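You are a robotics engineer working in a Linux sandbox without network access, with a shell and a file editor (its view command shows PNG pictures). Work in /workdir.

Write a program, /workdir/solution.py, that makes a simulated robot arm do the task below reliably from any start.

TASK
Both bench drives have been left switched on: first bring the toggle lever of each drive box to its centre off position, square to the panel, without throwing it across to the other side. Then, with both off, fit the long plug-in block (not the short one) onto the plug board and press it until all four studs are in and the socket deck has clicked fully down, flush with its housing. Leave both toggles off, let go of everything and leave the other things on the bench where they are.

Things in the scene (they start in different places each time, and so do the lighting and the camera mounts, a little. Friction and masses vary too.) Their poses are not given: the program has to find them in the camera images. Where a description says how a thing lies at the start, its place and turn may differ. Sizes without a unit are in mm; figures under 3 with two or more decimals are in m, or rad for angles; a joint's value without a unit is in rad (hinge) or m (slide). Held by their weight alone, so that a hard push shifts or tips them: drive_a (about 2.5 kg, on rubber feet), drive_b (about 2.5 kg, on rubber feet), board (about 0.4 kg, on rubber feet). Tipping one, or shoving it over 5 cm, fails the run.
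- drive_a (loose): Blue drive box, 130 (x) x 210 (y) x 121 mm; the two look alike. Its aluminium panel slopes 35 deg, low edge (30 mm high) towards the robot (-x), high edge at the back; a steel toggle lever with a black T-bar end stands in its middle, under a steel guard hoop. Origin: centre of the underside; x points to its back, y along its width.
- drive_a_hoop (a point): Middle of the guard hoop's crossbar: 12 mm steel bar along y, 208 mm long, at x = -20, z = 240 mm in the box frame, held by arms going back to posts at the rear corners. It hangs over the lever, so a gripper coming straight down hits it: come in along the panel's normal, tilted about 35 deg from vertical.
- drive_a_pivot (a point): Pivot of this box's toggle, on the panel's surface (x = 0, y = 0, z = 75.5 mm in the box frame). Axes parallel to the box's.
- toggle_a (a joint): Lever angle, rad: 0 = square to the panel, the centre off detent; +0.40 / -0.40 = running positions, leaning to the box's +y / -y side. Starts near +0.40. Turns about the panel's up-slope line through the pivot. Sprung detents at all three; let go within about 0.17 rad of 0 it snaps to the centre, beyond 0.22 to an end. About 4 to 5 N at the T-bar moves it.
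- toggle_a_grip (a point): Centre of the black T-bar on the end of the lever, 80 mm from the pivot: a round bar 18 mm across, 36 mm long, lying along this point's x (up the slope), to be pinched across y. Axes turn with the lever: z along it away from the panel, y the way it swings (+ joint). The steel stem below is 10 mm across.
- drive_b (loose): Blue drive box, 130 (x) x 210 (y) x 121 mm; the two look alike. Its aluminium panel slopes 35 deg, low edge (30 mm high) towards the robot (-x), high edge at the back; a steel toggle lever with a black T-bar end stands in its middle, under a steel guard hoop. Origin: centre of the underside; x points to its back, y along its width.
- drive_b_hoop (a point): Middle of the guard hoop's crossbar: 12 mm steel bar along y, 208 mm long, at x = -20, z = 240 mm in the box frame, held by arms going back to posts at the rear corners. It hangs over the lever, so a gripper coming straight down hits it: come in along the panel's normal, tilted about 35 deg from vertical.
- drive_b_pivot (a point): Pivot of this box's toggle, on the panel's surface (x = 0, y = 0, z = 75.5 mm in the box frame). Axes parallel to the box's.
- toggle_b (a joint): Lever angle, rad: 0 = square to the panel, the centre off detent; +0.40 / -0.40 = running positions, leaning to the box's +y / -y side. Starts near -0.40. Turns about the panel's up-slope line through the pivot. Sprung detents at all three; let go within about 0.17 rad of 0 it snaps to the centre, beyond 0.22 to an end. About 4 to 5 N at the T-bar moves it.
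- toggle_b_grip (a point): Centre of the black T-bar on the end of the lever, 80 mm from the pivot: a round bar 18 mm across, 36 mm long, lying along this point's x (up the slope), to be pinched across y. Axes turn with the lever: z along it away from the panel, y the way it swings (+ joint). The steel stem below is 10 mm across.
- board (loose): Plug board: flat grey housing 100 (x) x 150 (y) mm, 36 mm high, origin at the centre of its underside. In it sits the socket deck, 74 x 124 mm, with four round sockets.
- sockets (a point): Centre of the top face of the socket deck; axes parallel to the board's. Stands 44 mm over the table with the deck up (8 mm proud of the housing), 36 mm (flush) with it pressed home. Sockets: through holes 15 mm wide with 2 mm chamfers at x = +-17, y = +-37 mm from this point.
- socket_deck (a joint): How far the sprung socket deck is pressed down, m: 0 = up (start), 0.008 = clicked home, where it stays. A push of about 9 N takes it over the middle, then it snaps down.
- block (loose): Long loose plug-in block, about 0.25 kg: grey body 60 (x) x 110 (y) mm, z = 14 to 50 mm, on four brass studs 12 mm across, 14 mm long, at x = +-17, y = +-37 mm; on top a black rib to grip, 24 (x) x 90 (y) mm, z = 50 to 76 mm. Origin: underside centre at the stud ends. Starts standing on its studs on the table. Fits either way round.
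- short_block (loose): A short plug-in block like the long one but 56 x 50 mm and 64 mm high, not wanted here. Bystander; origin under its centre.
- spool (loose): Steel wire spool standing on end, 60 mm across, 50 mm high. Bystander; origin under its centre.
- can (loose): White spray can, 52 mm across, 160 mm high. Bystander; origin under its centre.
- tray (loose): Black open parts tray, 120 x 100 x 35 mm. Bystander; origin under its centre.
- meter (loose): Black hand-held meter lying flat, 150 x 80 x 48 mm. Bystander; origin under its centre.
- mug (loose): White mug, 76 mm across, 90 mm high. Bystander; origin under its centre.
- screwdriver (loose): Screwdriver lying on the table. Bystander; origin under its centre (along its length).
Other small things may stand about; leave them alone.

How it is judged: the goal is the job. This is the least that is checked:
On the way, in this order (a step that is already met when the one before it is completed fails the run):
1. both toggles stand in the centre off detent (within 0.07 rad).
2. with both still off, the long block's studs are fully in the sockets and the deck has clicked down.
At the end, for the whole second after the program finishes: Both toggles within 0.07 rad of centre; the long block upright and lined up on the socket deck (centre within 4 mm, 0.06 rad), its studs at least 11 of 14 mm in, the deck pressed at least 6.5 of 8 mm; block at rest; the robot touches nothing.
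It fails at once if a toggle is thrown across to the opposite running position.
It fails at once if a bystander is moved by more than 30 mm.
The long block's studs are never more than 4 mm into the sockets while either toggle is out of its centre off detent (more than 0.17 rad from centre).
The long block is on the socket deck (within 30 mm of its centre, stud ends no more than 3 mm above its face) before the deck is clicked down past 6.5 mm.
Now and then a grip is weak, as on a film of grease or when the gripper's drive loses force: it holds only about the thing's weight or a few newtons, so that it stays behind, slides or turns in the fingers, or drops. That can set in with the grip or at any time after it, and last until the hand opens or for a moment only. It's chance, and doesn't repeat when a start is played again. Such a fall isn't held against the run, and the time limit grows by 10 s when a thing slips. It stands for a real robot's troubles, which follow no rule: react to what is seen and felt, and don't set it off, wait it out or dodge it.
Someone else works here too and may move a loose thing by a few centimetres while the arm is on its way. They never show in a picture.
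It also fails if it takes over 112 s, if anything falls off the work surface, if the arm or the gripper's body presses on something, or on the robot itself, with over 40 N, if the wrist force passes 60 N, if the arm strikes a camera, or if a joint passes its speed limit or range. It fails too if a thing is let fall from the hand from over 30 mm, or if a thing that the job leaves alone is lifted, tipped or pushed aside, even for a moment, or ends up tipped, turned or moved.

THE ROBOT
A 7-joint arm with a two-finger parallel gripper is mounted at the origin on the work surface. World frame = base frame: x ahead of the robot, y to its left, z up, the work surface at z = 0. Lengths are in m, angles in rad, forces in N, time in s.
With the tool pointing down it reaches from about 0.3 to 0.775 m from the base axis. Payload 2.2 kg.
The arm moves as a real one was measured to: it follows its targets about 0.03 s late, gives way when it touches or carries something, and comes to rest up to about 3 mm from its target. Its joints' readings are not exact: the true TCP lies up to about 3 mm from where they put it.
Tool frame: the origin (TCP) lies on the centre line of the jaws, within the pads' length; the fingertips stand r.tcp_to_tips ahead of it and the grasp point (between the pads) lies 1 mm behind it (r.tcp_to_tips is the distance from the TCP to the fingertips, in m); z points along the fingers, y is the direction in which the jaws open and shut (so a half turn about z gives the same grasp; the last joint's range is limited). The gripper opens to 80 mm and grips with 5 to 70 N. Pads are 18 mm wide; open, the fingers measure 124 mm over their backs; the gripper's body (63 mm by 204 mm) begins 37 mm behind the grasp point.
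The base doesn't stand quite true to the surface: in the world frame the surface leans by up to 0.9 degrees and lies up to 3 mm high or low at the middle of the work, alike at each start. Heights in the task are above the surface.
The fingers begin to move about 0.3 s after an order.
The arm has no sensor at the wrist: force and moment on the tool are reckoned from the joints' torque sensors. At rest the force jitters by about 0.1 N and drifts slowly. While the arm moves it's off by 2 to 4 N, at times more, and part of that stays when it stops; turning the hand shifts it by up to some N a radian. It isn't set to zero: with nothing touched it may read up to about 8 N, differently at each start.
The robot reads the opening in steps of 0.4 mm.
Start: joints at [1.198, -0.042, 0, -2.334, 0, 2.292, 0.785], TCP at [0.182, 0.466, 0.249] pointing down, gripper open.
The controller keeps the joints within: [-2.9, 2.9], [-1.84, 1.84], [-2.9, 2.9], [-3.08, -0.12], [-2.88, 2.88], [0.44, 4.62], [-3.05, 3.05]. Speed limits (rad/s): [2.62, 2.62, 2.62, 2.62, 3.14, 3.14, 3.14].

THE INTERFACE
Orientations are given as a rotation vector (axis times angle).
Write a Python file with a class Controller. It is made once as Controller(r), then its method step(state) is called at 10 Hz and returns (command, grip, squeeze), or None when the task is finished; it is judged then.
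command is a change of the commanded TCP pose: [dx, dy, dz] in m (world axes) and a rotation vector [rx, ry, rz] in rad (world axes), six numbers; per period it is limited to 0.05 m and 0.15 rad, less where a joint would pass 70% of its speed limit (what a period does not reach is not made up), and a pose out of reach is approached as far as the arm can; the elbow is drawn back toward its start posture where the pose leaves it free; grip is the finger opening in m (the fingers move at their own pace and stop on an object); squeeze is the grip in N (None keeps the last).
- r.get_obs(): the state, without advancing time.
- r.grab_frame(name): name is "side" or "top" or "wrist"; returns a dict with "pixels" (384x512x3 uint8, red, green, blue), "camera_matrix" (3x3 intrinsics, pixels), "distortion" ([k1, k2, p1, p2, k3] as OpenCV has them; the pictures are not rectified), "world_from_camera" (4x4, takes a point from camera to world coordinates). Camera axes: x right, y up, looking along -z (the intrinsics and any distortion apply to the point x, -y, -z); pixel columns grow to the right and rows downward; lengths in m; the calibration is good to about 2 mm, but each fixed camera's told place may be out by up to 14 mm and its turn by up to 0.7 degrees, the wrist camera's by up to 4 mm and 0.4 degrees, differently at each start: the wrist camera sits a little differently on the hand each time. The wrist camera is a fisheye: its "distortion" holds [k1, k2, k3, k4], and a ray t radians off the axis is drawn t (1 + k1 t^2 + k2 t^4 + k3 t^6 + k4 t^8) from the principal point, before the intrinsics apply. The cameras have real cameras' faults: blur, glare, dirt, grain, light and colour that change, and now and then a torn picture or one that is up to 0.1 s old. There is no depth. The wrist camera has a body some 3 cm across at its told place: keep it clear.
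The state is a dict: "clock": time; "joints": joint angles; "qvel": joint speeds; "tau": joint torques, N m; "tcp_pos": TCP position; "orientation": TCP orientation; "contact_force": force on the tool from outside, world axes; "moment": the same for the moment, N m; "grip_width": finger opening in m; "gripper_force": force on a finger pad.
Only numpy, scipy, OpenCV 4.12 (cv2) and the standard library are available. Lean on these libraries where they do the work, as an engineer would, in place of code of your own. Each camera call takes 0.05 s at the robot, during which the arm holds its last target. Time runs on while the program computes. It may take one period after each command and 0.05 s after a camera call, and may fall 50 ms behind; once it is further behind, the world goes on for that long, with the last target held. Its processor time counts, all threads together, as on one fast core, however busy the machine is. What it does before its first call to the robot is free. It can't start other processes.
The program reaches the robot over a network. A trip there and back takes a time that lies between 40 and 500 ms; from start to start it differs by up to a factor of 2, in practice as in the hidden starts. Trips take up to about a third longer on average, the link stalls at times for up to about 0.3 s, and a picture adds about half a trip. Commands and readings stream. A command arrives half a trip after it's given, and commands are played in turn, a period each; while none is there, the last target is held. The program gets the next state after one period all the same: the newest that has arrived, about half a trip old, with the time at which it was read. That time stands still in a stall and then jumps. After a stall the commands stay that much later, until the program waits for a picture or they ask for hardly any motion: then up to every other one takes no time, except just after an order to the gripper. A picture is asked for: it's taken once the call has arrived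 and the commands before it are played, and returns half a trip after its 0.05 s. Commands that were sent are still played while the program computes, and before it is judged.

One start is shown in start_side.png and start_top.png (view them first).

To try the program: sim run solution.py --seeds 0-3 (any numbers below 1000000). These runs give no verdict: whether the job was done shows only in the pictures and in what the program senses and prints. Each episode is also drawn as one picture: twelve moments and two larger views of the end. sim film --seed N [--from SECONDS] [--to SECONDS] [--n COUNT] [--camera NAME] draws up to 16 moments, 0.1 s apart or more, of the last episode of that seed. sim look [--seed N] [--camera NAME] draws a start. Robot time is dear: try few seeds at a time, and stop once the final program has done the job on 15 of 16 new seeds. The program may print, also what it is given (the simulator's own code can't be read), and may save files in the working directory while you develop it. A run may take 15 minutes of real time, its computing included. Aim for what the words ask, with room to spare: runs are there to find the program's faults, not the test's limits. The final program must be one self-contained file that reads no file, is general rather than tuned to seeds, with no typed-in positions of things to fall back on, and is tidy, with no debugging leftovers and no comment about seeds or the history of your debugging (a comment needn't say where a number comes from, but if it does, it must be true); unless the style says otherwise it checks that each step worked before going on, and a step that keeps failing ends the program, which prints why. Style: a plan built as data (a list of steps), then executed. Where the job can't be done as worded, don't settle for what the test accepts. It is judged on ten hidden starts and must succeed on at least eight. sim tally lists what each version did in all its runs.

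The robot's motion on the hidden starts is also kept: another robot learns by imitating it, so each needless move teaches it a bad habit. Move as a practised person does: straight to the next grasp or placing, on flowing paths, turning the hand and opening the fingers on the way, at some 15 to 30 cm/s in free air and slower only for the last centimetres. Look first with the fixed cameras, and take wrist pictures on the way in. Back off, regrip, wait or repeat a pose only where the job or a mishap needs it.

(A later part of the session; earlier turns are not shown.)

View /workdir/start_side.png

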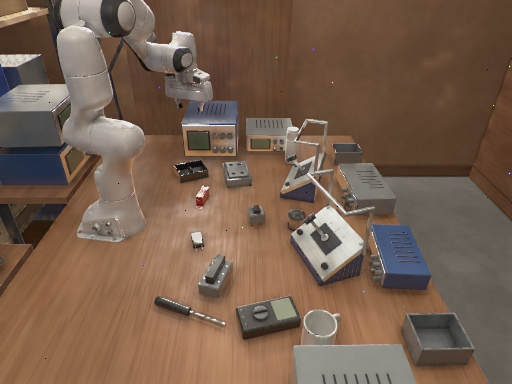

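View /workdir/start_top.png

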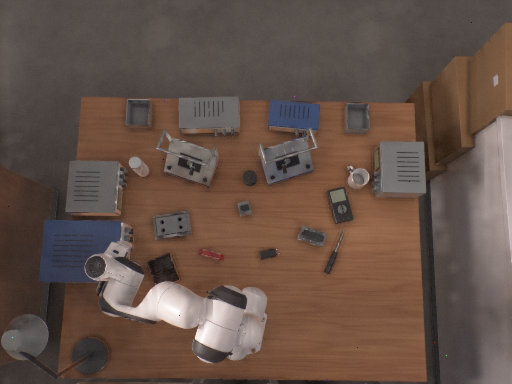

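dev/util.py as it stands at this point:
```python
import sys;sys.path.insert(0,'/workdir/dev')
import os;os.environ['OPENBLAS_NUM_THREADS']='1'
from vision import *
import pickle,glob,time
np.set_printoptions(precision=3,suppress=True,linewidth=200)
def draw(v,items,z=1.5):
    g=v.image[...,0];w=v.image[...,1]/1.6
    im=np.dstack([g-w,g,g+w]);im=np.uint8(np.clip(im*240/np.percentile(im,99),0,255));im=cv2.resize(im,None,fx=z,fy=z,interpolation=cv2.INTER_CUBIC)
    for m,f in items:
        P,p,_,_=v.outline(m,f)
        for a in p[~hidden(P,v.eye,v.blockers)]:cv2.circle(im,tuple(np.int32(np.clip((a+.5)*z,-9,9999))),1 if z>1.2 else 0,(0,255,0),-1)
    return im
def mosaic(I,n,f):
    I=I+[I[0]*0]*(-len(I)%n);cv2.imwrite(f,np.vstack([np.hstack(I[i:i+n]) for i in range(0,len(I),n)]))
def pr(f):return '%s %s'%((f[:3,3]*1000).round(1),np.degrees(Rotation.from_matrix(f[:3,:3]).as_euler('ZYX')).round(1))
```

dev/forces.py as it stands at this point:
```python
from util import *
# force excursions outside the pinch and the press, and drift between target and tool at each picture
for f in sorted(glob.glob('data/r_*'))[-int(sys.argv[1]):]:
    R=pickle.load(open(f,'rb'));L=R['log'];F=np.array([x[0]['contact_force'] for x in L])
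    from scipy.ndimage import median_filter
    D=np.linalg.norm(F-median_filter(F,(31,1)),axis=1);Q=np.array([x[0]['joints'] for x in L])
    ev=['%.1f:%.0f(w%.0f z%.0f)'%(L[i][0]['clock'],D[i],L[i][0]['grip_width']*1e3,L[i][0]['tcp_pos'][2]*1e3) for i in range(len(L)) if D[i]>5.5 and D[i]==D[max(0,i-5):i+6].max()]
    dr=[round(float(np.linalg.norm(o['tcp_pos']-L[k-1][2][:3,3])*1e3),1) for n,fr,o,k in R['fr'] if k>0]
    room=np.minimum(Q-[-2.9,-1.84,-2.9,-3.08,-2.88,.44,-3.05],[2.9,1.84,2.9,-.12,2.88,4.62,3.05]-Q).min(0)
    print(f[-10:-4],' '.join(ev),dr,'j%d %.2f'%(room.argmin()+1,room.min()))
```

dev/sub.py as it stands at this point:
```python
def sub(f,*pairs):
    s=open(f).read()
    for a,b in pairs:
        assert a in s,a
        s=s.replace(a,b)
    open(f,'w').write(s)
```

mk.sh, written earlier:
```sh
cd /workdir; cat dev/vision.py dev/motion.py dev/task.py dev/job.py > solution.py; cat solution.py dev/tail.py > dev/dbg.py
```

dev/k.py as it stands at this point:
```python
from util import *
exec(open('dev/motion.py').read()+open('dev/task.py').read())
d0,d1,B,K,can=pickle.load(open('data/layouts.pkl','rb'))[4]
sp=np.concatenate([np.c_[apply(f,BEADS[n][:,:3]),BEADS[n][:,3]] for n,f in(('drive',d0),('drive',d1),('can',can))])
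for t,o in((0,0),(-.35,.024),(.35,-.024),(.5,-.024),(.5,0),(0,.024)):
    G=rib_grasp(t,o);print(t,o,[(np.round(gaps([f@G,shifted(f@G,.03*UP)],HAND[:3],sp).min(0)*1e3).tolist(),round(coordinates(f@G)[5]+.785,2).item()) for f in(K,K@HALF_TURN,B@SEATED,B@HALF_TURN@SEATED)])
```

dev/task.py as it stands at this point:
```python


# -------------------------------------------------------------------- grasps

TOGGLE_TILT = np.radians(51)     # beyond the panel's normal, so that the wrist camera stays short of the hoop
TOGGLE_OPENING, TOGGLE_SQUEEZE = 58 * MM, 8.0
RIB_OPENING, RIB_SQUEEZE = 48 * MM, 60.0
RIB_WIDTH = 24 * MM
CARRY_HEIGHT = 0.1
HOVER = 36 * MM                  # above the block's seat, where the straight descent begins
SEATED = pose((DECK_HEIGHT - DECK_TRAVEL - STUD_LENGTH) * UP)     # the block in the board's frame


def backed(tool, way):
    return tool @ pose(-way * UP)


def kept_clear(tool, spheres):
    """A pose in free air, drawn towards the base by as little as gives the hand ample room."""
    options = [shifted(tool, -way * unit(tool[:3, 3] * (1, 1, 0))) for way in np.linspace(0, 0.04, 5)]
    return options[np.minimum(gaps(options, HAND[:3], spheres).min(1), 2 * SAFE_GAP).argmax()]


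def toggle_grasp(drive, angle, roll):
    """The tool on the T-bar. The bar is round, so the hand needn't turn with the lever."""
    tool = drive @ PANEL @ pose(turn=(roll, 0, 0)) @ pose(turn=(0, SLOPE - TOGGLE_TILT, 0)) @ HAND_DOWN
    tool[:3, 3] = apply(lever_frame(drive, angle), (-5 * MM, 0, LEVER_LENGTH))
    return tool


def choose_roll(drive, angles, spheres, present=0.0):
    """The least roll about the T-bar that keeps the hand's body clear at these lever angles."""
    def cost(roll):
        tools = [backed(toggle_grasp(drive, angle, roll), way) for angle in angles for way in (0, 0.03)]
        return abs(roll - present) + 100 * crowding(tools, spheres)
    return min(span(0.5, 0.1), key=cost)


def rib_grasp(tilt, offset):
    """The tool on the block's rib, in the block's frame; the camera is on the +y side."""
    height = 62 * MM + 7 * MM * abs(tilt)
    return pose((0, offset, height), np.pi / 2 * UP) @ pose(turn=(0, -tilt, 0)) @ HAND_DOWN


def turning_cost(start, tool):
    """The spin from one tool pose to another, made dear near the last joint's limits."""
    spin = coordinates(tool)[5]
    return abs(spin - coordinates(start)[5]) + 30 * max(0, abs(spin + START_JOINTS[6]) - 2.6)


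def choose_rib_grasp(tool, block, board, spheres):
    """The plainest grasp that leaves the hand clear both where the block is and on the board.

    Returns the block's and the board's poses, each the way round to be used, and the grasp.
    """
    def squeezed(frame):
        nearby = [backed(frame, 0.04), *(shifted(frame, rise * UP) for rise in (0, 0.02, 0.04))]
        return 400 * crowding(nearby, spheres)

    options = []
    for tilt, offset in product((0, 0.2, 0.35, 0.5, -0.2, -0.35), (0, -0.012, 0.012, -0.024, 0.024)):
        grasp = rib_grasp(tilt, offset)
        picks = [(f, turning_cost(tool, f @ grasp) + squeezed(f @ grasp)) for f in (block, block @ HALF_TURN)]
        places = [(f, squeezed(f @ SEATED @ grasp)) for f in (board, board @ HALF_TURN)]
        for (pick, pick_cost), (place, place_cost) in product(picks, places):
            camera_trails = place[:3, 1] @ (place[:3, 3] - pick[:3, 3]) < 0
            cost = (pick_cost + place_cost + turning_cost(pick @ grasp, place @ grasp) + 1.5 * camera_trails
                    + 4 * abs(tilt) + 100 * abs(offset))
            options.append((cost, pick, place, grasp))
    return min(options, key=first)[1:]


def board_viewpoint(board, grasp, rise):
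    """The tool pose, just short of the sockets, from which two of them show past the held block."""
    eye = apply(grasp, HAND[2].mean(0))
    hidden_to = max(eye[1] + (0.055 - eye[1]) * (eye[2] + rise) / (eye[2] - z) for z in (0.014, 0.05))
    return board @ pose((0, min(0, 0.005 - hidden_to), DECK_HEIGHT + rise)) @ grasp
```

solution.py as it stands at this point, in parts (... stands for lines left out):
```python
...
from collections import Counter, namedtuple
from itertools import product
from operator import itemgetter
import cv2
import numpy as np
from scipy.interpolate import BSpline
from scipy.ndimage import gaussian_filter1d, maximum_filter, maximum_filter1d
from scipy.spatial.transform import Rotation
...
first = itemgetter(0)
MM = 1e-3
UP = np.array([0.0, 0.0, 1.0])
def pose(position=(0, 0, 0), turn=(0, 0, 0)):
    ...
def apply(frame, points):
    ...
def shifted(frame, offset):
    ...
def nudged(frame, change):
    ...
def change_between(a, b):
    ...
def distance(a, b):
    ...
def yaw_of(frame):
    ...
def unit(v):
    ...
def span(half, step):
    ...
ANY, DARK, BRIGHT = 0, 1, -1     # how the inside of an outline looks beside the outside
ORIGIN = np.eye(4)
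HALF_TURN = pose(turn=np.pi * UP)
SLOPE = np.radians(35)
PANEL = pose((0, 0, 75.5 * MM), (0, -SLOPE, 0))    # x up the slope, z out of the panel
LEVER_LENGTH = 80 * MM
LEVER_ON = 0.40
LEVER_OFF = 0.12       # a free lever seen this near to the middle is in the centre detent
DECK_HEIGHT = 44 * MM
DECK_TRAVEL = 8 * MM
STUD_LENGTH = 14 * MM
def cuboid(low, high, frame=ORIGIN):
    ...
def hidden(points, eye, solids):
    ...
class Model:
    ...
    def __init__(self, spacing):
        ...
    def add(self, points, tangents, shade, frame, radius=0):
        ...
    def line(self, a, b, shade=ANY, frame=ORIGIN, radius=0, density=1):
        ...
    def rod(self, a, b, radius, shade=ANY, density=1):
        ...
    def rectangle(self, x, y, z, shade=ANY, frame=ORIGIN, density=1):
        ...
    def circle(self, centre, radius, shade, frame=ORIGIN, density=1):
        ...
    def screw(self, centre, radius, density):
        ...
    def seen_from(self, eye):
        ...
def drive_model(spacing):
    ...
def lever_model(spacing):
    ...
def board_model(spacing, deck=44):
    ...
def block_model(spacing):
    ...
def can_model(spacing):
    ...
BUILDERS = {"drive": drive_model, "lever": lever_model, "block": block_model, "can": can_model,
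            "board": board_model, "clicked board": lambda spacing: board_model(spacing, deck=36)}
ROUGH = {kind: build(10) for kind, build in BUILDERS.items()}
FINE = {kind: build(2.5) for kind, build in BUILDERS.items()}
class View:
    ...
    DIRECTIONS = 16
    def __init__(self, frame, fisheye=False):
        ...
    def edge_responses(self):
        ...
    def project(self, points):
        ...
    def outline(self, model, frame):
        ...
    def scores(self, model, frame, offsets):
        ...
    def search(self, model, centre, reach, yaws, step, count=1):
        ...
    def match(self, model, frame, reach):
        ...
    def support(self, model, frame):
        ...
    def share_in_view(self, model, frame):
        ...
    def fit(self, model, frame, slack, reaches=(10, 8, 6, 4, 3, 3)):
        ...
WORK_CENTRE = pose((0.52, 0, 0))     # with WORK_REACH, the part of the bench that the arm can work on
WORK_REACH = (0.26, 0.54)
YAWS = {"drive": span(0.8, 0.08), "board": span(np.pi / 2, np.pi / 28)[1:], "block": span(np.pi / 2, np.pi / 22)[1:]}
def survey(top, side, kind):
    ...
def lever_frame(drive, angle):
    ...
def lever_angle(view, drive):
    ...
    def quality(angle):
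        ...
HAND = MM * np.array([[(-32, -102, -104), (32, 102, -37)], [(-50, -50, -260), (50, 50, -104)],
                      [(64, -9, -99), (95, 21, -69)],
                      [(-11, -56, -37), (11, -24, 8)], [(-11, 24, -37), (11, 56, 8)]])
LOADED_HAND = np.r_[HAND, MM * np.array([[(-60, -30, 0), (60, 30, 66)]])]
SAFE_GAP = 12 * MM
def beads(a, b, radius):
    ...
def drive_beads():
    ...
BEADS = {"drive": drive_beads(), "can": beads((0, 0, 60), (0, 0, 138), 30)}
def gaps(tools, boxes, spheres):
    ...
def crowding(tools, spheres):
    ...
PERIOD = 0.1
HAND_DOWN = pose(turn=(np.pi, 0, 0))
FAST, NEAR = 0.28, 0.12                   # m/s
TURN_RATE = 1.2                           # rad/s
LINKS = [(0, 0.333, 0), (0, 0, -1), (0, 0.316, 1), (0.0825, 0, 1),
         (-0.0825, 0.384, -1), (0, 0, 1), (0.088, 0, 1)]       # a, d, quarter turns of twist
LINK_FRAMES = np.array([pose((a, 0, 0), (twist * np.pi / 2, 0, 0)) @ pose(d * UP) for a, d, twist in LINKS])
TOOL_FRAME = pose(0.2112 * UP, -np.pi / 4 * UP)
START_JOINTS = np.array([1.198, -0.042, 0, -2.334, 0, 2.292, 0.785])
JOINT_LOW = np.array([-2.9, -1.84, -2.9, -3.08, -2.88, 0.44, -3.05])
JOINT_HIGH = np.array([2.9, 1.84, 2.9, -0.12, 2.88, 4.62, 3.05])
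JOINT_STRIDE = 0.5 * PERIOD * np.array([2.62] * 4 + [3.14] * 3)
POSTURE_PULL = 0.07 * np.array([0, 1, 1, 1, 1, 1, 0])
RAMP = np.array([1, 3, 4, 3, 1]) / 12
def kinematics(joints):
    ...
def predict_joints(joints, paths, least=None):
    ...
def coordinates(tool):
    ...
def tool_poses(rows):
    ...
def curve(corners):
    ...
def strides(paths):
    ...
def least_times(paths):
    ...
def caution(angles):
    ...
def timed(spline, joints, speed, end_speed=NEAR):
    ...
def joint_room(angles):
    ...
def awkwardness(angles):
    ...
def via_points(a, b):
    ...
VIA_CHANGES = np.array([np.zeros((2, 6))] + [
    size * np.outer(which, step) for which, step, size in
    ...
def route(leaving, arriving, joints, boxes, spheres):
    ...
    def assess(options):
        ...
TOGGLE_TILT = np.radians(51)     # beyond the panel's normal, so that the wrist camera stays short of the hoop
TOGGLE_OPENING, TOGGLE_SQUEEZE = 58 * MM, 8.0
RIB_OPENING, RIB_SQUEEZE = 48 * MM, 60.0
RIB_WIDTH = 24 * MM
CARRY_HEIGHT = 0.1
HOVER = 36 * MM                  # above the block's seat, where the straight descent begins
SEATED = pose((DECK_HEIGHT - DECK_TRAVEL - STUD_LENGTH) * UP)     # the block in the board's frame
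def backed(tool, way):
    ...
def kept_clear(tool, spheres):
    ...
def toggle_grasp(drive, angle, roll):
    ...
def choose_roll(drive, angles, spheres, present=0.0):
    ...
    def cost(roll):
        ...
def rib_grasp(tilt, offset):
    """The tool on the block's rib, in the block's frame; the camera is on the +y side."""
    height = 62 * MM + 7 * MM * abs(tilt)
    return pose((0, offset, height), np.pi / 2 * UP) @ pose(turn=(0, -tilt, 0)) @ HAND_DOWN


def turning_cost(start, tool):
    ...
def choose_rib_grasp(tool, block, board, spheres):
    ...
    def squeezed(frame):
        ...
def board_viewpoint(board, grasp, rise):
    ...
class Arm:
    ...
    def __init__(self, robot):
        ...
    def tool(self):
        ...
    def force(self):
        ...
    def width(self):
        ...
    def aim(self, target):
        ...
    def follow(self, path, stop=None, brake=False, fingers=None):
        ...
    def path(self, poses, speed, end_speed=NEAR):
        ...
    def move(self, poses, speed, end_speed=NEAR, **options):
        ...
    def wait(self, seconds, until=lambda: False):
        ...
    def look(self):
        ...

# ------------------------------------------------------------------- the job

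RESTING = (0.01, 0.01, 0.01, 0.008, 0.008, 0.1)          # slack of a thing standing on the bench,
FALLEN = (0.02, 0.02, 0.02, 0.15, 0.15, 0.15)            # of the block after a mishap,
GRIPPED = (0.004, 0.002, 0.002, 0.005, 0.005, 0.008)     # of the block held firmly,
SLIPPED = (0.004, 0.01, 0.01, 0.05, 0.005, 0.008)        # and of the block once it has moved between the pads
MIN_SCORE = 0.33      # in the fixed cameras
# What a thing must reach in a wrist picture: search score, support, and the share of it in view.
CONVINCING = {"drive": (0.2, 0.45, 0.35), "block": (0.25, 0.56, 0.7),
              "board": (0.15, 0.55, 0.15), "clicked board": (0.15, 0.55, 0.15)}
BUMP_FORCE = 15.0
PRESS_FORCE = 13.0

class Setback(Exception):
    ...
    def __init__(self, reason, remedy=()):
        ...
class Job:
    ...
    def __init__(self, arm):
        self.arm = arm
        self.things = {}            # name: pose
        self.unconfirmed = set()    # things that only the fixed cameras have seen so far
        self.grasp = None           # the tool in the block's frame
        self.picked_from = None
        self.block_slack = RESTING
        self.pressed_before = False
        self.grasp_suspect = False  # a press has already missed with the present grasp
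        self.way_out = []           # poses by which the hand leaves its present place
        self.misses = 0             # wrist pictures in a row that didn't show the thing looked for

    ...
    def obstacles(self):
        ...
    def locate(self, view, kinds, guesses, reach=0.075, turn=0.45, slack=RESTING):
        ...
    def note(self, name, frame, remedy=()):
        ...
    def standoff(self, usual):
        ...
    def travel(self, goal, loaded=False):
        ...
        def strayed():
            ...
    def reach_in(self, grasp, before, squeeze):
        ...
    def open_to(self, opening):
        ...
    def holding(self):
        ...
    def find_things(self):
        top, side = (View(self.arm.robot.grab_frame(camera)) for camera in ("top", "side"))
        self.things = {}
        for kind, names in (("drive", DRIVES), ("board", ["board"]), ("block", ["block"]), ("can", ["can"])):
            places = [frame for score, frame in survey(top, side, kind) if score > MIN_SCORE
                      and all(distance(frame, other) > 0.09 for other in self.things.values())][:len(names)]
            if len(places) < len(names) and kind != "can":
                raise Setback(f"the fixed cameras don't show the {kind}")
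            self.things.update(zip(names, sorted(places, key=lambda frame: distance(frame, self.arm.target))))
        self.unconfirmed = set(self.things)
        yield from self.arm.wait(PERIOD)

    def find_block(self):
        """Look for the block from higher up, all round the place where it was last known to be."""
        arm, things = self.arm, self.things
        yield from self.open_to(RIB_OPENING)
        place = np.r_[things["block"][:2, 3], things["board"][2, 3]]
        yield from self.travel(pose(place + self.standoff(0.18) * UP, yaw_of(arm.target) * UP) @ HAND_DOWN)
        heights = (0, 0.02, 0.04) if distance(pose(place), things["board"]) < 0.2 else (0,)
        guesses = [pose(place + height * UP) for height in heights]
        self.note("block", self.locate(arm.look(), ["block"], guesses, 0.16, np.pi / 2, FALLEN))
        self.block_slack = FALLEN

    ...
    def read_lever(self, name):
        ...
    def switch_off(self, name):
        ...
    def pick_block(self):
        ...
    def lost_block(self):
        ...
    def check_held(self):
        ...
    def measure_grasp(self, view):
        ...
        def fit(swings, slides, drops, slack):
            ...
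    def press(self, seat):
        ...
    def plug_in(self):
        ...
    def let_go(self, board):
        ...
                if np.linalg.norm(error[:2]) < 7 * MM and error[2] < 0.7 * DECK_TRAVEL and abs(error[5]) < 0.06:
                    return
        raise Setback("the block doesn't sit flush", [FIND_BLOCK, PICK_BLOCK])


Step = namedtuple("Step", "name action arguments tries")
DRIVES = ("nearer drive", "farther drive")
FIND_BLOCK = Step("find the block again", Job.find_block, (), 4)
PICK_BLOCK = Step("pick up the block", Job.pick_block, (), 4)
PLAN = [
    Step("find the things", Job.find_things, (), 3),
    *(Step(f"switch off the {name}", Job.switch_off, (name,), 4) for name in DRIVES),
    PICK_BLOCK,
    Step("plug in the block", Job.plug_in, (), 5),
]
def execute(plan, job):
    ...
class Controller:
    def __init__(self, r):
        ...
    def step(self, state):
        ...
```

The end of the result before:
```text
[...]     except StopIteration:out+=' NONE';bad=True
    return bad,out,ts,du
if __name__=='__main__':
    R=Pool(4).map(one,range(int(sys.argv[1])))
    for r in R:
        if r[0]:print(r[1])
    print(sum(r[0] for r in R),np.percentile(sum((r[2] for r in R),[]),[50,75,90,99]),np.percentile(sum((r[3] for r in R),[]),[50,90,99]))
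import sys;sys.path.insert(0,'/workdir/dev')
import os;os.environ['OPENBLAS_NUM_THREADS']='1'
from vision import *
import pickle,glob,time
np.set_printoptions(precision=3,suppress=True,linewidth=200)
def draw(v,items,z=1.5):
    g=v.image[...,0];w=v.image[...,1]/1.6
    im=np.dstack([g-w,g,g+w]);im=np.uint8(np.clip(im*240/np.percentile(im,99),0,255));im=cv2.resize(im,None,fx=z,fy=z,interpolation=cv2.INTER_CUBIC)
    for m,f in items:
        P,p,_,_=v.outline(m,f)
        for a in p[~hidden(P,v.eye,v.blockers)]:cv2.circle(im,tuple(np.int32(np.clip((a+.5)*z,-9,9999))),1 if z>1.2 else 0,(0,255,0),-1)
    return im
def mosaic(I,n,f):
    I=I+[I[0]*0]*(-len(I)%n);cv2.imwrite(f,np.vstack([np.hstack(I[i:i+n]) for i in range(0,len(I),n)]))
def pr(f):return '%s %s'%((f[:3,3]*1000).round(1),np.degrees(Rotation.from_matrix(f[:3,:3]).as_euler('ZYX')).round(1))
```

```bash
cd /workdir && cat > dev/q.py <<'E'
from util import *
src=open('dev/motion.py').read()+open('dev/task.py').read()
L=pickle.load(open('data/layouts.pkl','rb'))
for w in (100,200,300):
    exec(src.replace('100 * abs(offset)','%d * abs(offset)'%w));C=Counter();G=[]
    for l in L:
        d0,d1,B,K,can=[shifted(f,(-.01,0,0)) for f in l]
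        sp=np.concatenate([np.c_[apply(f,BEADS[n][:,:3]),BEADS[n][:,3]] for n,f in(('drive',d0),('drive',d1),('can',can))])
        K,B,g=choose_rib_grasp(backed(toggle_grasp(d1,0,0),.075),K,B,sp)
        C[(round(float(np.arccos(-g[2,2])),2),abs(round(g[1,3]*1e3)))]+=1
        G.append(gaps([K@g,B@SEATED@g],HAND[:3],sp).min()*1e3)
    print(w,sorted(C.items()),np.sort(G)[:10].round())
E
python3 dev/q.py
```

```text
100 [((0.0, 0), 39), ((0.0, 12), 2), ((0.2, 0), 3), ((0.2, 24), 1), ((0.35, 24), 2), ((0.5, 0), 1)] [ 9. 10. 13. 14. 14. 14. 16. 16. 16. 16.]
200 [((0.0, 0), 40), ((0.2, 0), 4), ((0.35, 0), 1), ((0.35, 12), 1), ((0.35, 24), 1), ((0.5, 0), 1)] [-2.  9. 10. 11. 14. 14. 14. 16. 16. 16.]
300 [((0.0, 0), 40), ((0.2, 0), 4), ((0.35, 0), 2), ((0.35, 12), 1), ((0.5, 0), 1)] [-8. -2. 10. 11. 14. 14. 14. 16. 16. 16.]
```

```bash
cd /workdir && cp dev/dbg.py dev/inj1.py && cat >> dev/inj1.py <<'E'
_q=Job.press;_n=[0]
def _i(s,seat):
    _n[0]+=1
    if _n[0]<=2:
        seat=shifted(seat,(.002,.008,0));yield from s.arm.move([shifted(s.arm.target,(.002,.008,0))],.1)
    return (yield from _q(s,seat))
Job.press=_i
E
sim run dev/inj1.py --seeds 102 | grep -vE ' drive 0|lever 0'; python3 dev/forces.py 1; awk 'length>120' solution.py; python3 -m pyflakes solution.py 2>&1 | head
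```

```text
seed 102: ran (50.83 s, 2.52 s of it while the program computed)
  peaks (forces smoothed over 0.04 s; joint_speed as a share of its limit): {'wrist_N': 19.16, 'joint_speed': 0.6}; upsets: ['block was moved 26 mm at 12.0 s']
  printed:
    rec 1799221879970
    18.6 #7 block 0.79 [ 413.3 -263.    -1.6] [-116.2   -0.1   -0.1]
    23.7 #8 block 0.64 [522.7 210.4  68.4] [-8.2 -0.1 -0.2]
    23.7 #8 block 0.65 [522.7 210.4  68.5] [-8.2 -0.1 -0.2]
    23.7 #8 board 0.73 [523.6 247.8  -6.1] [-8.3  0.  -0. ]
         press short 14.1 entryF [ 1.3  1.7 13.1] lat@24 [-0.2  0.4] lat@10 [0.9 0.7] grasp [-0.4 10.7 63.6] [  90.    11.5 -179.9]
    Could not plug in the block: it stopped 14 mm short. Trying again.
    29.1 #9 block 0.65 [521.1 218.2  67.7] [-8.3 -0.1  0.2]
    29.1 #9 block 0.66 [521.  218.   67.8] [-8.3 -0.1 -0. ]
    29.1 #9 board 0.80 [523.3 247.3  -7.2] [-8.1  0.1 -0.2]
         press short 15.1 entryF [ 1.2  1.1 12.4] lat@24 [0.4 0.6] lat@10 [0.8 0.7] grasp [-0.4 10.6 63.5] [  90.    11.4 -179.9]
    35.2 #10 block 0.70 [526.5 255.9  29.8] [-7.6  0.3 -0.3]
    35.2 #11 block 0.70 [526.5 255.8  29.9] [-7.7  0.3 -0.4]
    35.2 #12 block 0.69 [526.6 255.9  30. ] [-7.7  0.3 -0.4]
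    Could not plug in the block: the block doesn't sit flush. Trying again.
    37.5 #13 block 0.72 [526.  258.5  32.2] [-7.9  1.2  0.9]
    39.1 #14 block 0.73 [526.5 256.5  30.2] [-7.8  0.5 -0.1]
    42.5 #15 block 0.76 [517.5 210.7  65.8] [-8.2  0.5 -0.1]
    42.5 #15 board 0.87 [523.7 247.4  -6.3] [-8.3  0.1 -0.2]
         press short 0.5 entryF [0.8 1.1 1. ] lat@24 [ 0.2 -0.4] lat@10 [-0.  -0.5] grasp [-0.5 12.  62.9] [ 90.  -0. 180.]
    48.8 #16 block 0.76 [524.1 247.6  16.2] [-7.7  0.2 -0.2]
    Done: both drives are off and the block is pressed home.
seed 102 drawn, picture: /workdir/pics/film_32_102.png
1 run
879970 8.9:10(w18 z133) 15.3:10(w18 z139) 21.5:6(w24 z64) 27.5:9(w24 z100) 28.6:17(w24 z93) 34.0:19(w24 z93) 47.5:18(w24 z79) [0.8, 0.5, 0.4, 0.7, 1.0, 1.4, 1.2, 2.2, 2.2, 2.2, 0.7, 1.1, 1.2, 1.8] j4 0.51
        yield from arm.move([backed(arm.target, 0.04), kept_clear(backed(arm.target, 0.08), self.obstacles())], 0.2, 0.2)
```

```bash
cd /workdir && python3 - <<'E'
import sys;sys.path.insert(0,'dev');from sub import sub
sub('dev/job.py',
("""        yield from arm.move([backed(arm.target, 0.04), kept_clear(backed(arm.target, 0.08), self.obstacles())], 0.2, 0.2)
""","""        clear = kept_clear(backed(arm.target, 0.08), self.obstacles())
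        yield from arm.move([backed(arm.target, 0.04), clear], 0.2, 0.2)
"""))
sub('dev/task.py',("62 * MM + 7 * MM * abs(tilt)","63 * MM + 7 * MM * abs(tilt)"))
E
sh mk.sh; python3 - <<'E'
import re,collections
s=open('/workdir/solution.py').read();c=collections.Counter(re.findall(r'\w+',s))
print([n for n in set(re.findall(r'def (\w+)',s)+re.findall(r'\b[A-Z][A-Z_]+\b',s)+re.findall(r'self\.(\w+)',s)) if c[n]<2])
E
sim run solution.py --seeds 200-207
```

```text
['INTER_AREA', 'YXZ']
seed 200: ran (30.77 s, 1.92 s of it while the program computed)
  peaks (forces smoothed over 0.04 s; joint_speed as a share of its limit): {'wrist_N': 19.24, 'joint_speed': 0.49}
  printed:
    Done: both drives are off and the block is pressed home.
seed 201: ran (33.37 s, 2.25 s of it while the program computed)
  peaks (forces smoothed over 0.04 s; joint_speed as a share of its limit): {'wrist_N': 23.02, 'joint_speed': 0.53}
  printed:
    Done: both drives are off and the block is pressed home.
seed 202: ran (32.4 s, 2.14 s of it while the program computed)
  peaks (forces smoothed over 0.04 s; joint_speed as a share of its limit): {'wrist_N': 15.61, 'joint_speed': 0.55}
  printed:
    Done: both drives are off and the block is pressed home.
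seed 203: ran (34.03 s, 1.88 s of it while the program computed)
  peaks (forces smoothed over 0.04 s; joint_speed as a share of its limit): {'wrist_N': 12.19, 'joint_speed': 0.61}; upsets: ['block was moved 23 mm at 20.0 s']
  printed:
    Done: both drives are off and the block is pressed home.
seed 204: ran (32.77 s, 1.82 s of it while the program computed)
  peaks (forces smoothed over 0.04 s; joint_speed as a share of its limit): {'wrist_N': 21.63, 'joint_speed': 0.53}
  printed:
    Done: both drives are off and the block is pressed home.
seed 205: ran (30.97 s, 1.73 s of it while the program computed)
  peaks (forces smoothed over 0.04 s; joint_speed as a share of its limit): {'wrist_N': 17.93, 'joint_speed': 0.49}; upsets: ['block was moved 21 mm at 9.8 s']
  printed:
    Done: both drives are off and the block is pressed home.
seed 206: ran (33.6 s, 2.12 s of it while the program computed)
  peaks (forces smoothed over 0.04 s; joint_speed as a share of its limit): {'wrist_N': 13.1, 'joint_speed': 0.5}; upsets: ['block was moved 22 mm at 12.4 s']
  printed:
    Done: both drives are off and the block is pressed home.
seed 207: ran (7.24 s, 2.67 s of it while the program computed)
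  peaks (forces smoothed over 0.04 s; joint_speed as a share of its limit): {'wrist_N': 0.02, 'joint_speed': 0.0}
  printed:
    Could not find the things: the fixed cameras don't show the block. Trying again.
    Could not find the things: the fixed cameras don't show the block. Trying again.
    Giving up: could not find the things: the fixed cameras don't show the block.
seed 200 drawn, picture: /workdir/pics/film_40_200.png
seed 201 drawn, picture: /workdir/pics/film_40_201.png
seed 202 drawn, picture: /workdir/pics/film_40_202.png
seed 203 drawn, picture: /workdir/pics/film_40_203.png
seed 204 drawn, picture: /workdir/pics/film_40_204.png
seed 205 drawn, picture: /workdir/pics/film_40_205.png
seed 206 drawn, picture: /workdir/pics/film_40_206.png
8 run
```

```bash
cd /workdir && cat dev/grab.py dev/f.py; sim look --seed 207 --camera top; sim look --seed 207 --camera side; ls data | head -70
```

View /workdir/pics/film_40_203.png

```text
import numpy as np, pickle, time
class Controller:
    def __init__(s,r):
        s.r=r
        print([a for a in dir(r) if not a.startswith('_')], r.tcp_to_tips)
        o=r.get_obs(); print(o)
        d={}
        for n in ('side','top','wrist'):
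            d[n]=r.grab_frame(n); print(n,r.get_obs()['clock'],{k:np.round(v,4).tolist() for k,v in d[n].items() if k!='pixels'})
        d['obs']=o
        pickle.dump(d,open('/workdir/data/s_%d.pkl'%(time.time()*1000),'wb'))
    def step(s,st): return None
from util import *
from multiprocessing import Pool
log,fr=pickle.load(open('data/explore.pkl','rb'))
ref={'top':fr[0][1],'side':fr[1][1]}
def feat(im):
    g=cv2.createCLAHE(3,(6,6)).apply(cv2.cvtColor(im,cv2.COLOR_RGB2GRAY));return cv2.SIFT_create().detectAndCompute(g,None)
def frame(c,s):
    im=cv2.imread(f'looks/{c}_{s}.png')[...,::-1].copy();(k0,d0),(k1,d1)=feat(ref[c]['pixels']),feat(im)
    m=[a for a,b in cv2.BFMatcher().knnMatch(d1,d0,k=2) if a.distance<.85*b.distance and np.hypot(*np.subtract(k1[a.queryIdx].pt,k0[a.trainIdx].pt))<50]
    H,i=cv2.estimateAffinePartial2D(np.float32([k1[a.queryIdx].pt for a in m]),np.float32([k0[a.trainIdx].pt for a in m]),ransacReprojThreshold=2.5)
    return dict(ref[c],pixels=cv2.warpAffine(im,H,(512,384),flags=cv2.INTER_CUBIC,borderMode=cv2.BORDER_REPLICATE))
def one(s):
    top,side=View(frame('top',s)),View(frame('side',s));S={k:survey(top,side,k) for k in [*YAWS,'can',]}
    D=sorted([x[1] for x in S['drive'][:2]],key=lambda f:-f[1,3])
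    S['board']=[x for x in S['board'] if all(distance(x[1],d)>.1 for d in D)]
    S['block']=[x for x in S['block'] if all(distance(x[1],d)>.09 for d in D+[S['board'][0][1]])]
    B,K=S['board'][0][1],S['block'][0][1]
    txt='%d '%s+' '.join(str(np.round([x[0] for x in S[k][:n]],2)) for k,n in(('drive',3),('board',2),('block',2)))+' '.join('(%d %d %d)'%(f[0,3]*1e3,f[1,3]*1e3,np.degrees(yaw_of(f))) for f in D+[B,K])
    for f in(B,K):
        d=min(D,key=lambda d:distance(d,f));r=np.linalg.inv(d)@f;txt+=' rel(%d %d %d)'%(r[0,3]*1e3,r[1,3]*1e3,np.degrees(yaw_of(r)))
    for k in('can',):S[k]=[x for x in S[k] if all(distance(x[1],d)>.09 for d in D+[B,K])]
    txt='%d '%s+' '.join(str(np.round([x[0] for x in S[k][:2]],2))+str(S[k][0][1][:2,3]) for k in('can',))
    return txt,draw(top,[*[(ROUGH[k],S[k][0][1]) for k in('can',)],(ROUGH['drive'],D[0]),(ROUGH['drive'],D[1]),(ROUGH['board'],B),(ROUGH['block'],K)],1.15)[130:310,110:440],D+[B,K,S['can'][0][1]]
if __name__=='__main__':
    R=Pool(4).map(one,range(48))
    for r in R:print(r[0])
    mosaic([r[1] for r in R],6,'pics/t.png');pickle.dump([r[2] for r in R],open('data/layouts.pkl','wb'))
picture: /workdir/pics/look_100.png
picture: /workdir/pics/look_101.png
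explore.pkl
layouts.pkl
r_1799218963657.pkl
r_1799219411737.pkl
r_1799219411916.pkl
r_1799219412233.pkl
r_1799219412283.pkl
r_1799219631476.pkl
r_1799219634459.pkl
r_1799219635151.pkl
r_1799219635422.pkl
r_1799219700993.pkl
r_1799219704231.pkl
r_1799220488059.pkl
r_1799220488118.pkl
r_1799220492576.pkl
r_1799220492925.pkl
r_1799220661127.pkl
r_1799220665906.pkl
r_1799220666167.pkl
r_1799220666181.pkl
r_1799220729591.pkl
r_1799220734628.pkl
r_1799220742133.pkl
r_1799220759482.pkl
r_1799221142859.pkl
r_1799221217718.pkl
r_1799221307299.pkl
r_1799221384793.pkl
r_1799221385450.pkl
r_1799221879970.pkl
s_1799216160391.pkl
s_1799216161286.pkl
```

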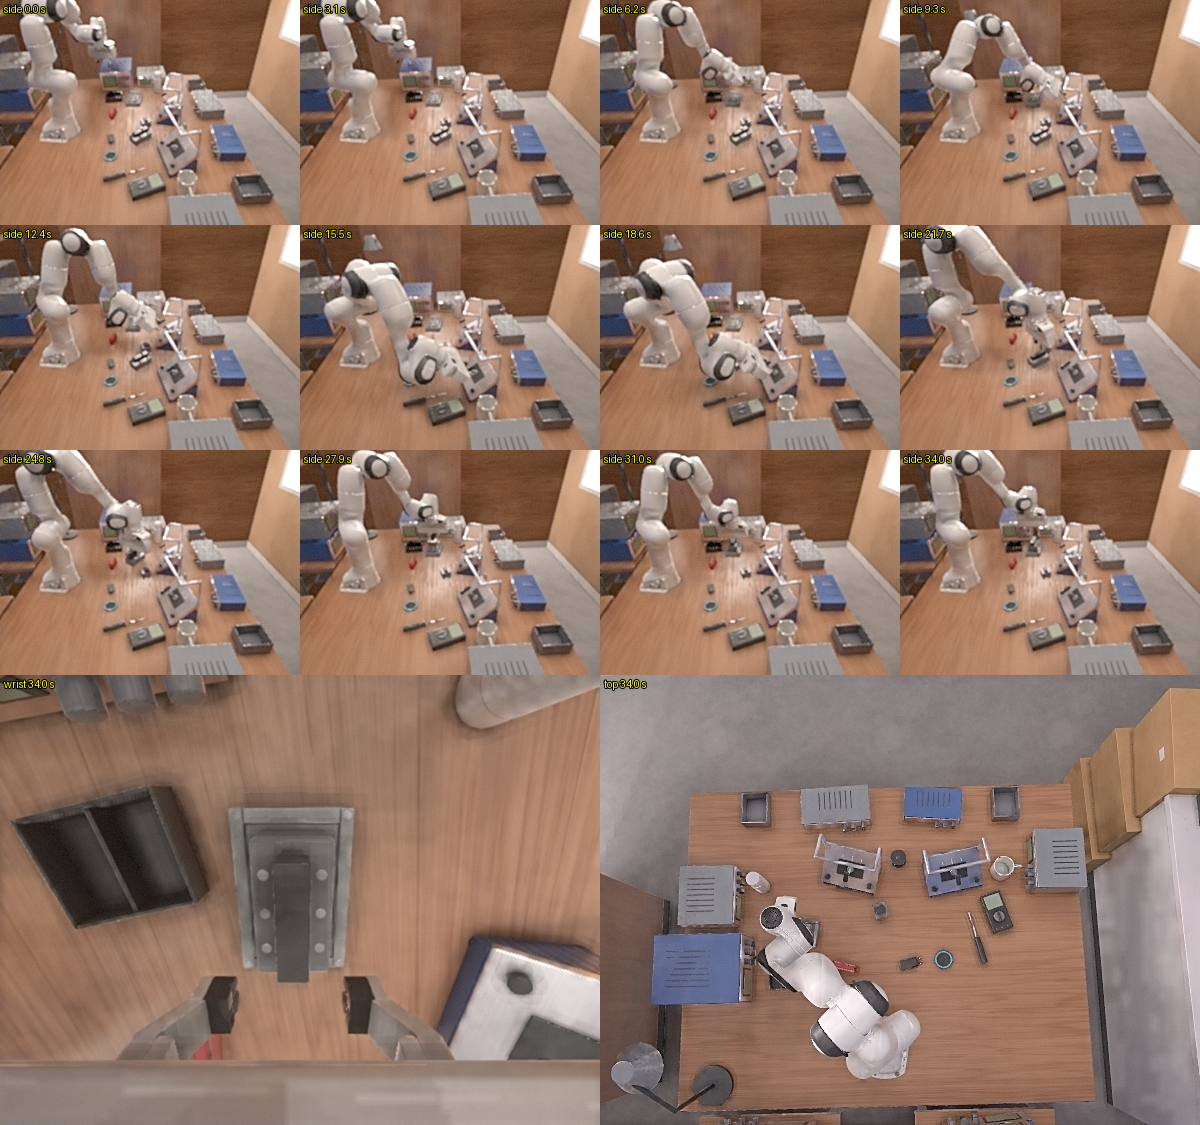

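View /workdir/pics/look_100.png

```bash
cd /workdir && sim run dev/grab.py --seeds 207 >/dev/null; cat > dev/r.py <<'E'
from util import *
d=pickle.load(open(sorted(glob.glob('data/s_*'))[-1],'rb'));top,side=View(d['top']),View(d['side']);it=[]
for k in [*YAWS,'can']:
    S=survey(top,side,k)
    for s,f in S[:4]:print(k,'%.2f top %.2f'%(s,top.scores(ROUGH[k],f,np.zeros((1,3)))[0]),pr(f))
    it+=[(ROUGH[k],f) for s,f in S[:1+(k=='drive')]]
z=lambda c:cv2.resize(d[c]['pixels'][...,::-1],None,fx=2.5,fy=2.5,interpolation=cv2.INTER_CUBIC)
mosaic([draw(top,it,2.5)[250:800,250:1100],z('top')[250:800,250:1100],z('side')[250:800,250:1100]],2,'pics/t.png')
E
python3 dev/r.py
```

View /workdir/pics/t.png

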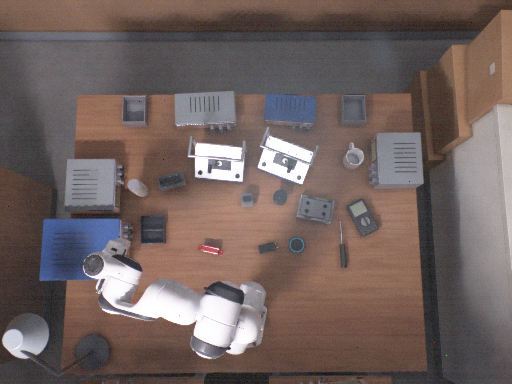

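```text
drive 0.60 top 0.68 [601.5 103.5   0. ] [-4.6  0.   0. ]
drive 0.58 top 0.71 [ 613.5 -178.5    0. ] [-21.2   0.    0. ]
drive 0.17 top 0.22 [613.5 260.    0. ] [-1.1  0.   0. ]
drive 0.17 top 0.23 [ 358.5 -538.5    0. ] [-47.6   0.    0. ]
board 0.46 top 0.60 [ 410.  -308.5    0. ] [-11.1   0.    0. ]
board 0.24 top 0.34 [583.5  78.5   0. ] [-4.7  0.   0. ]
board 0.24 top 0.30 [341.5 383.5   0. ] [90.  0.  0.]
board 0.24 top 0.29 [ 605. -165.    0.] [-21.   0.   0.]
block 0.33 top 0.43 [526.5 311.5   0. ] [14.6  0.   0. ]
block 0.27 top 0.43 [291.5 380.    0. ] [0. 0. 0.]
block 0.26 top 0.37 [658.5  63.5   0. ] [-6.5  0.   0. ]
block 0.24 top 0.38 [ 651.5 -248.5    0. ] [-22.8   0.    0. ]
can 0.64 top 0.69 [491.5 443.5   0. ] [0. 0. 0.]
can 0.53 top 0.60 [ 401.5 -477.     0. ] [1.7 0.  0. ]
can 0.41 top 0.44 [571.5  26.5   0. ] [3.4 0.  0. ]
can 0.40 top 0.46 [619.5 -98.    0. ] [3.4 0.  0. ]
```

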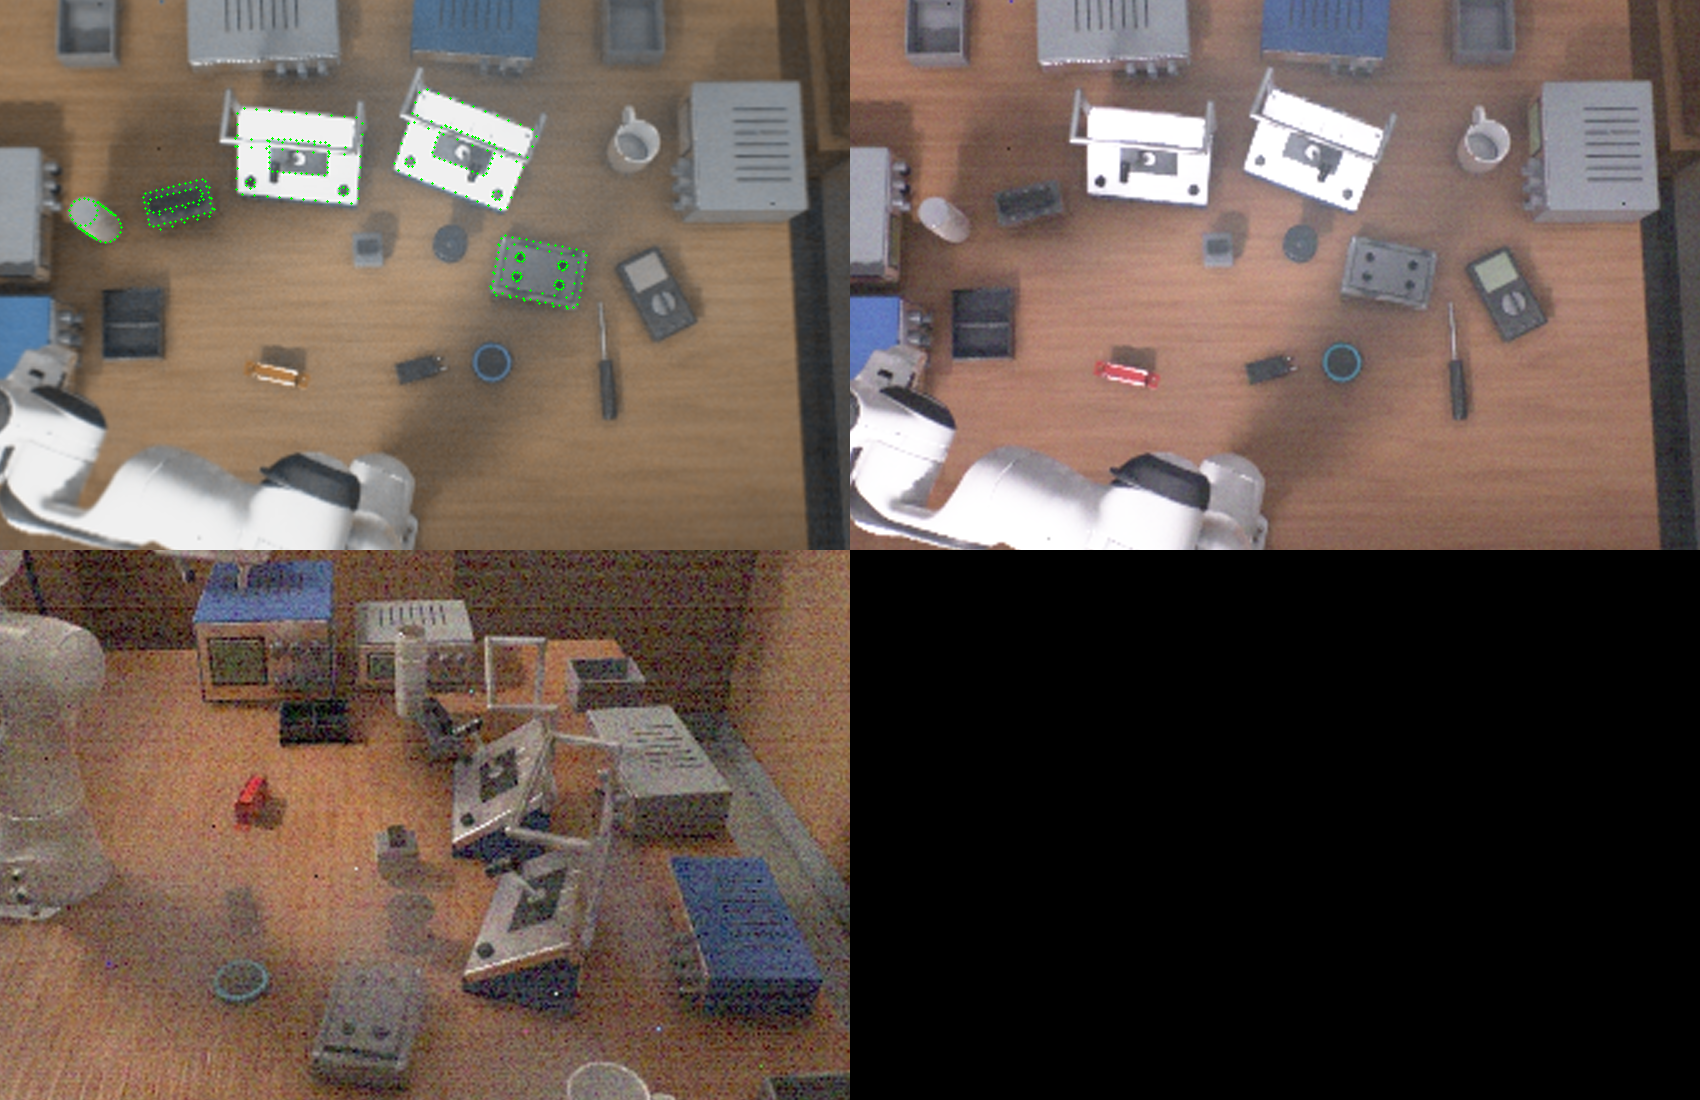

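```bash
cd /workdir && cat > dev/s.py <<'E'
from util import *
from f import frame
from multiprocessing import Pool
def one(s):
    if isinstance(s,int):a,b=frame('top',s),frame('side',s)
    elif '/s_' in s:d=pickle.load(open(s,'rb'));a,b=d['top'],d['side']
    else:R=pickle.load(open(s,'rb'));a,b=R['fr'][0][1],R['fr'][1][1]
    top,side=View(a),View(b);T=[];o=[]
    for k,n in(('drive',2),('board',1),('block',1)):
        S=[x for x in survey(top,side,k) if all(distance(x[1],t)>.09 for t in T)];T+=[x[1] for x in S[:n]]
        o+=[S[n-1][0],S[n][0] if len(S)>n else 0]
    return o+[*S[0][1][:2,3],*S[min(1,len(S)-1)][1][:2,3]]
if __name__=='__main__':
    N=[*range(48),*sorted(glob.glob('data/[rs]_*'))]
    R=np.array(Pool(4).map(one,N))
    print(R[:,:6].min(0),R[:,:6].max(0),np.median(R[:,:6],0));print((R[:,0:6:2]-R[:,1:6:2]).min(0))
    for i in np.argsort(R[:,4]-R[:,5])[:10]:print(N[i],R[i])
E
python3 dev/s.py
```

```text
multiprocessing.pool.RemoteTraceback: 
"""
Traceback (most recent call last):
  File "/workdir/dev/s.py", line 11, in one
    o+=[S[n-1][0],S[n][0] if len(S)>n else 0]
        ~^^^^^
IndexError: list index out of range
"""

The above exception was the direct cause of the following exception:

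Traceback (most recent call last):
  File "/workdir/dev/s.py", line 15, in <module>
    R=np.array(Pool(4).map(one,N))
               ~~~~~~~~~~~^^^^^^^
IndexError: list index out of range
```

```bash
cd /workdir && sed -i "s/a,b=R\['fr'\]\[0\]\[1\],R\['fr'\]\[1\]\[1\]/a,b=[next(x[1] for x in R['fr'] if x[0]==c) for c in('top','side')]/" dev/s.py && python3 dev/s.py
```

```text
[0.424 0.158 0.461 0.    0.328 0.   ] [0.64  0.262 0.688 0.311 0.605 0.363] [0.525 0.21  0.61  0.26  0.495 0.309]
[0.198 0.22  0.058]
data/r_1799221307299.pkl [0.485 0.192 0.666 0.266 0.394 0.336 0.42  0.169 0.745 0.195]
data/s_1799222221873.pkl [0.576 0.174 0.461 0.24  0.328 0.27  0.526 0.311 0.292 0.38 ]
data/r_1799220488059.pkl [ 0.525  0.213  0.664  0.289  0.377  0.316  0.485  0.293  0.414 -0.325]
data/r_1799220661127.pkl [ 0.525  0.214  0.664  0.287  0.377  0.317  0.485  0.293  0.414 -0.325]
data/r_1799219631476.pkl [ 0.525  0.213  0.665  0.287  0.379  0.316  0.485  0.293  0.414 -0.325]
35 [0.509 0.202 0.661 0.278 0.381 0.318 0.495 0.293 0.781 0.2  ]
30 [ 0.553  0.23   0.61   0.272  0.361  0.297  0.535 -0.143  0.675  0.302]
11 [0.474 0.19  0.659 0.245 0.403 0.332 0.45  0.174 0.776 0.195]
data/r_1799221217718.pkl [ 0.485  0.191  0.615  0.179  0.411  0.316  0.462  0.24   0.28  -0.403]
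26 [0.548 0.262 0.627 0.266 0.444 0.334 0.48  0.269 0.448 0.   ]
```

```bash
cd /workdir && python3 - <<'E'
import sys;sys.path.insert(0,'dev');from sub import sub
sub('dev/job.py',
("MIN_SCORE = 0.33      # in the fixed cameras","MIN_SCORE = 0.22      # in the fixed cameras; lenient, as the wrist camera confirms each thing before it is touched"),
("""        self.grasp = None           #""","""        self.runners_up = []        # other places where they saw something like the block
        self.grasp = None           #"""),
("for other in self.things.values())][:len(names)]","for other in self.things.values())]"),
("""            self.things.update(zip(names, sorted(places, key=lambda frame: distance(frame, self.arm.target))))
""","""            nearest_first = sorted(places[:len(names)], key=lambda frame: distance(frame, self.arm.target))
            self.things.update(zip(names, nearest_first))
            if kind == "block":
                self.runners_up = places[1:]
"""),
("""        place = np.r_[things["block"]""","""        if "block" in self.unconfirmed and self.misses > 1 and self.runners_up:
            things["block"], self.misses = self.runners_up.pop(0), 1
        place = np.r_[things["block"]"""),
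('Job.find_block, (), 4)','Job.find_block, (), 5)'))
E
sh mk.sh; awk 'length>120' solution.py; cp dev/dbg.py dev/inj4.py; cat >> dev/inj4.py <<'E'
def _ft(s):
    yield from Job.find_things(s)
    s.things['block'],s.runners_up[0]=s.runners_up[0],s.things['block']
PLAN[0]=PLAN[0]._replace(action=_ft)
E
sim run dev/inj4.py --seeds 207 | grep -vE ' drive 0|lever 0'; python3 dev/forces.py 1
```

```text
seed 207: ran (38.81 s, 2.92 s of it while the program computed)
  peaks (forces smoothed over 0.04 s; joint_speed as a share of its limit): {'wrist_N': 12.37, 'joint_speed': 0.54}; upsets: ['block was moved 16 mm at 4.0 s']
  printed:
    rec 1799222404020
    18.9 #7 block 0.00 False
    Could not pick up the block: the wrist camera doesn't show the block. Trying again.
    20.5 #8 block 0.00 False
    Could not find the block again: the wrist camera doesn't show the block. Trying again.
    22.6 #9 block 0.86 [557.1 321.4  -4.1] [13.1  0.4 -0.9]
    24.5 #10 block 0.83 [556.  321.2  -2.7] [12.7  0.6 -0.2]
    30.3 #11 block 0.77 [ 413.7 -348.6   76. ] [-11.2   0.1   0.2]
    30.3 #11 board 0.81 [ 422.8 -297.7    4. ] [-11.7   0.1  -0.1]
         press short -0.1 entryF [1.4 1.2 2.4] lat@24 [-0.1 -0.3] lat@10 [-0.2 -0.2] grasp [ 1.5  1.4 66. ] [  90.   -11.4 -180. ]
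    36.6 #12 block 0.78 [ 424.1 -298.2   26.9] [-11.9   0.1  -0.1]
    Done: both drives are off and the block is pressed home.
seed 207 drawn, picture: /workdir/pics/film_42_207.png
1 run
404020 8.9:10(w18 z140) 14.8:11(w18 z142) 34.8:22(w24 z92) [0.7, 0.6, 1.2, 1.5, 1.2, 1.3, 0.8, 1.2, 1.8, 2.1] j4 0.30
```

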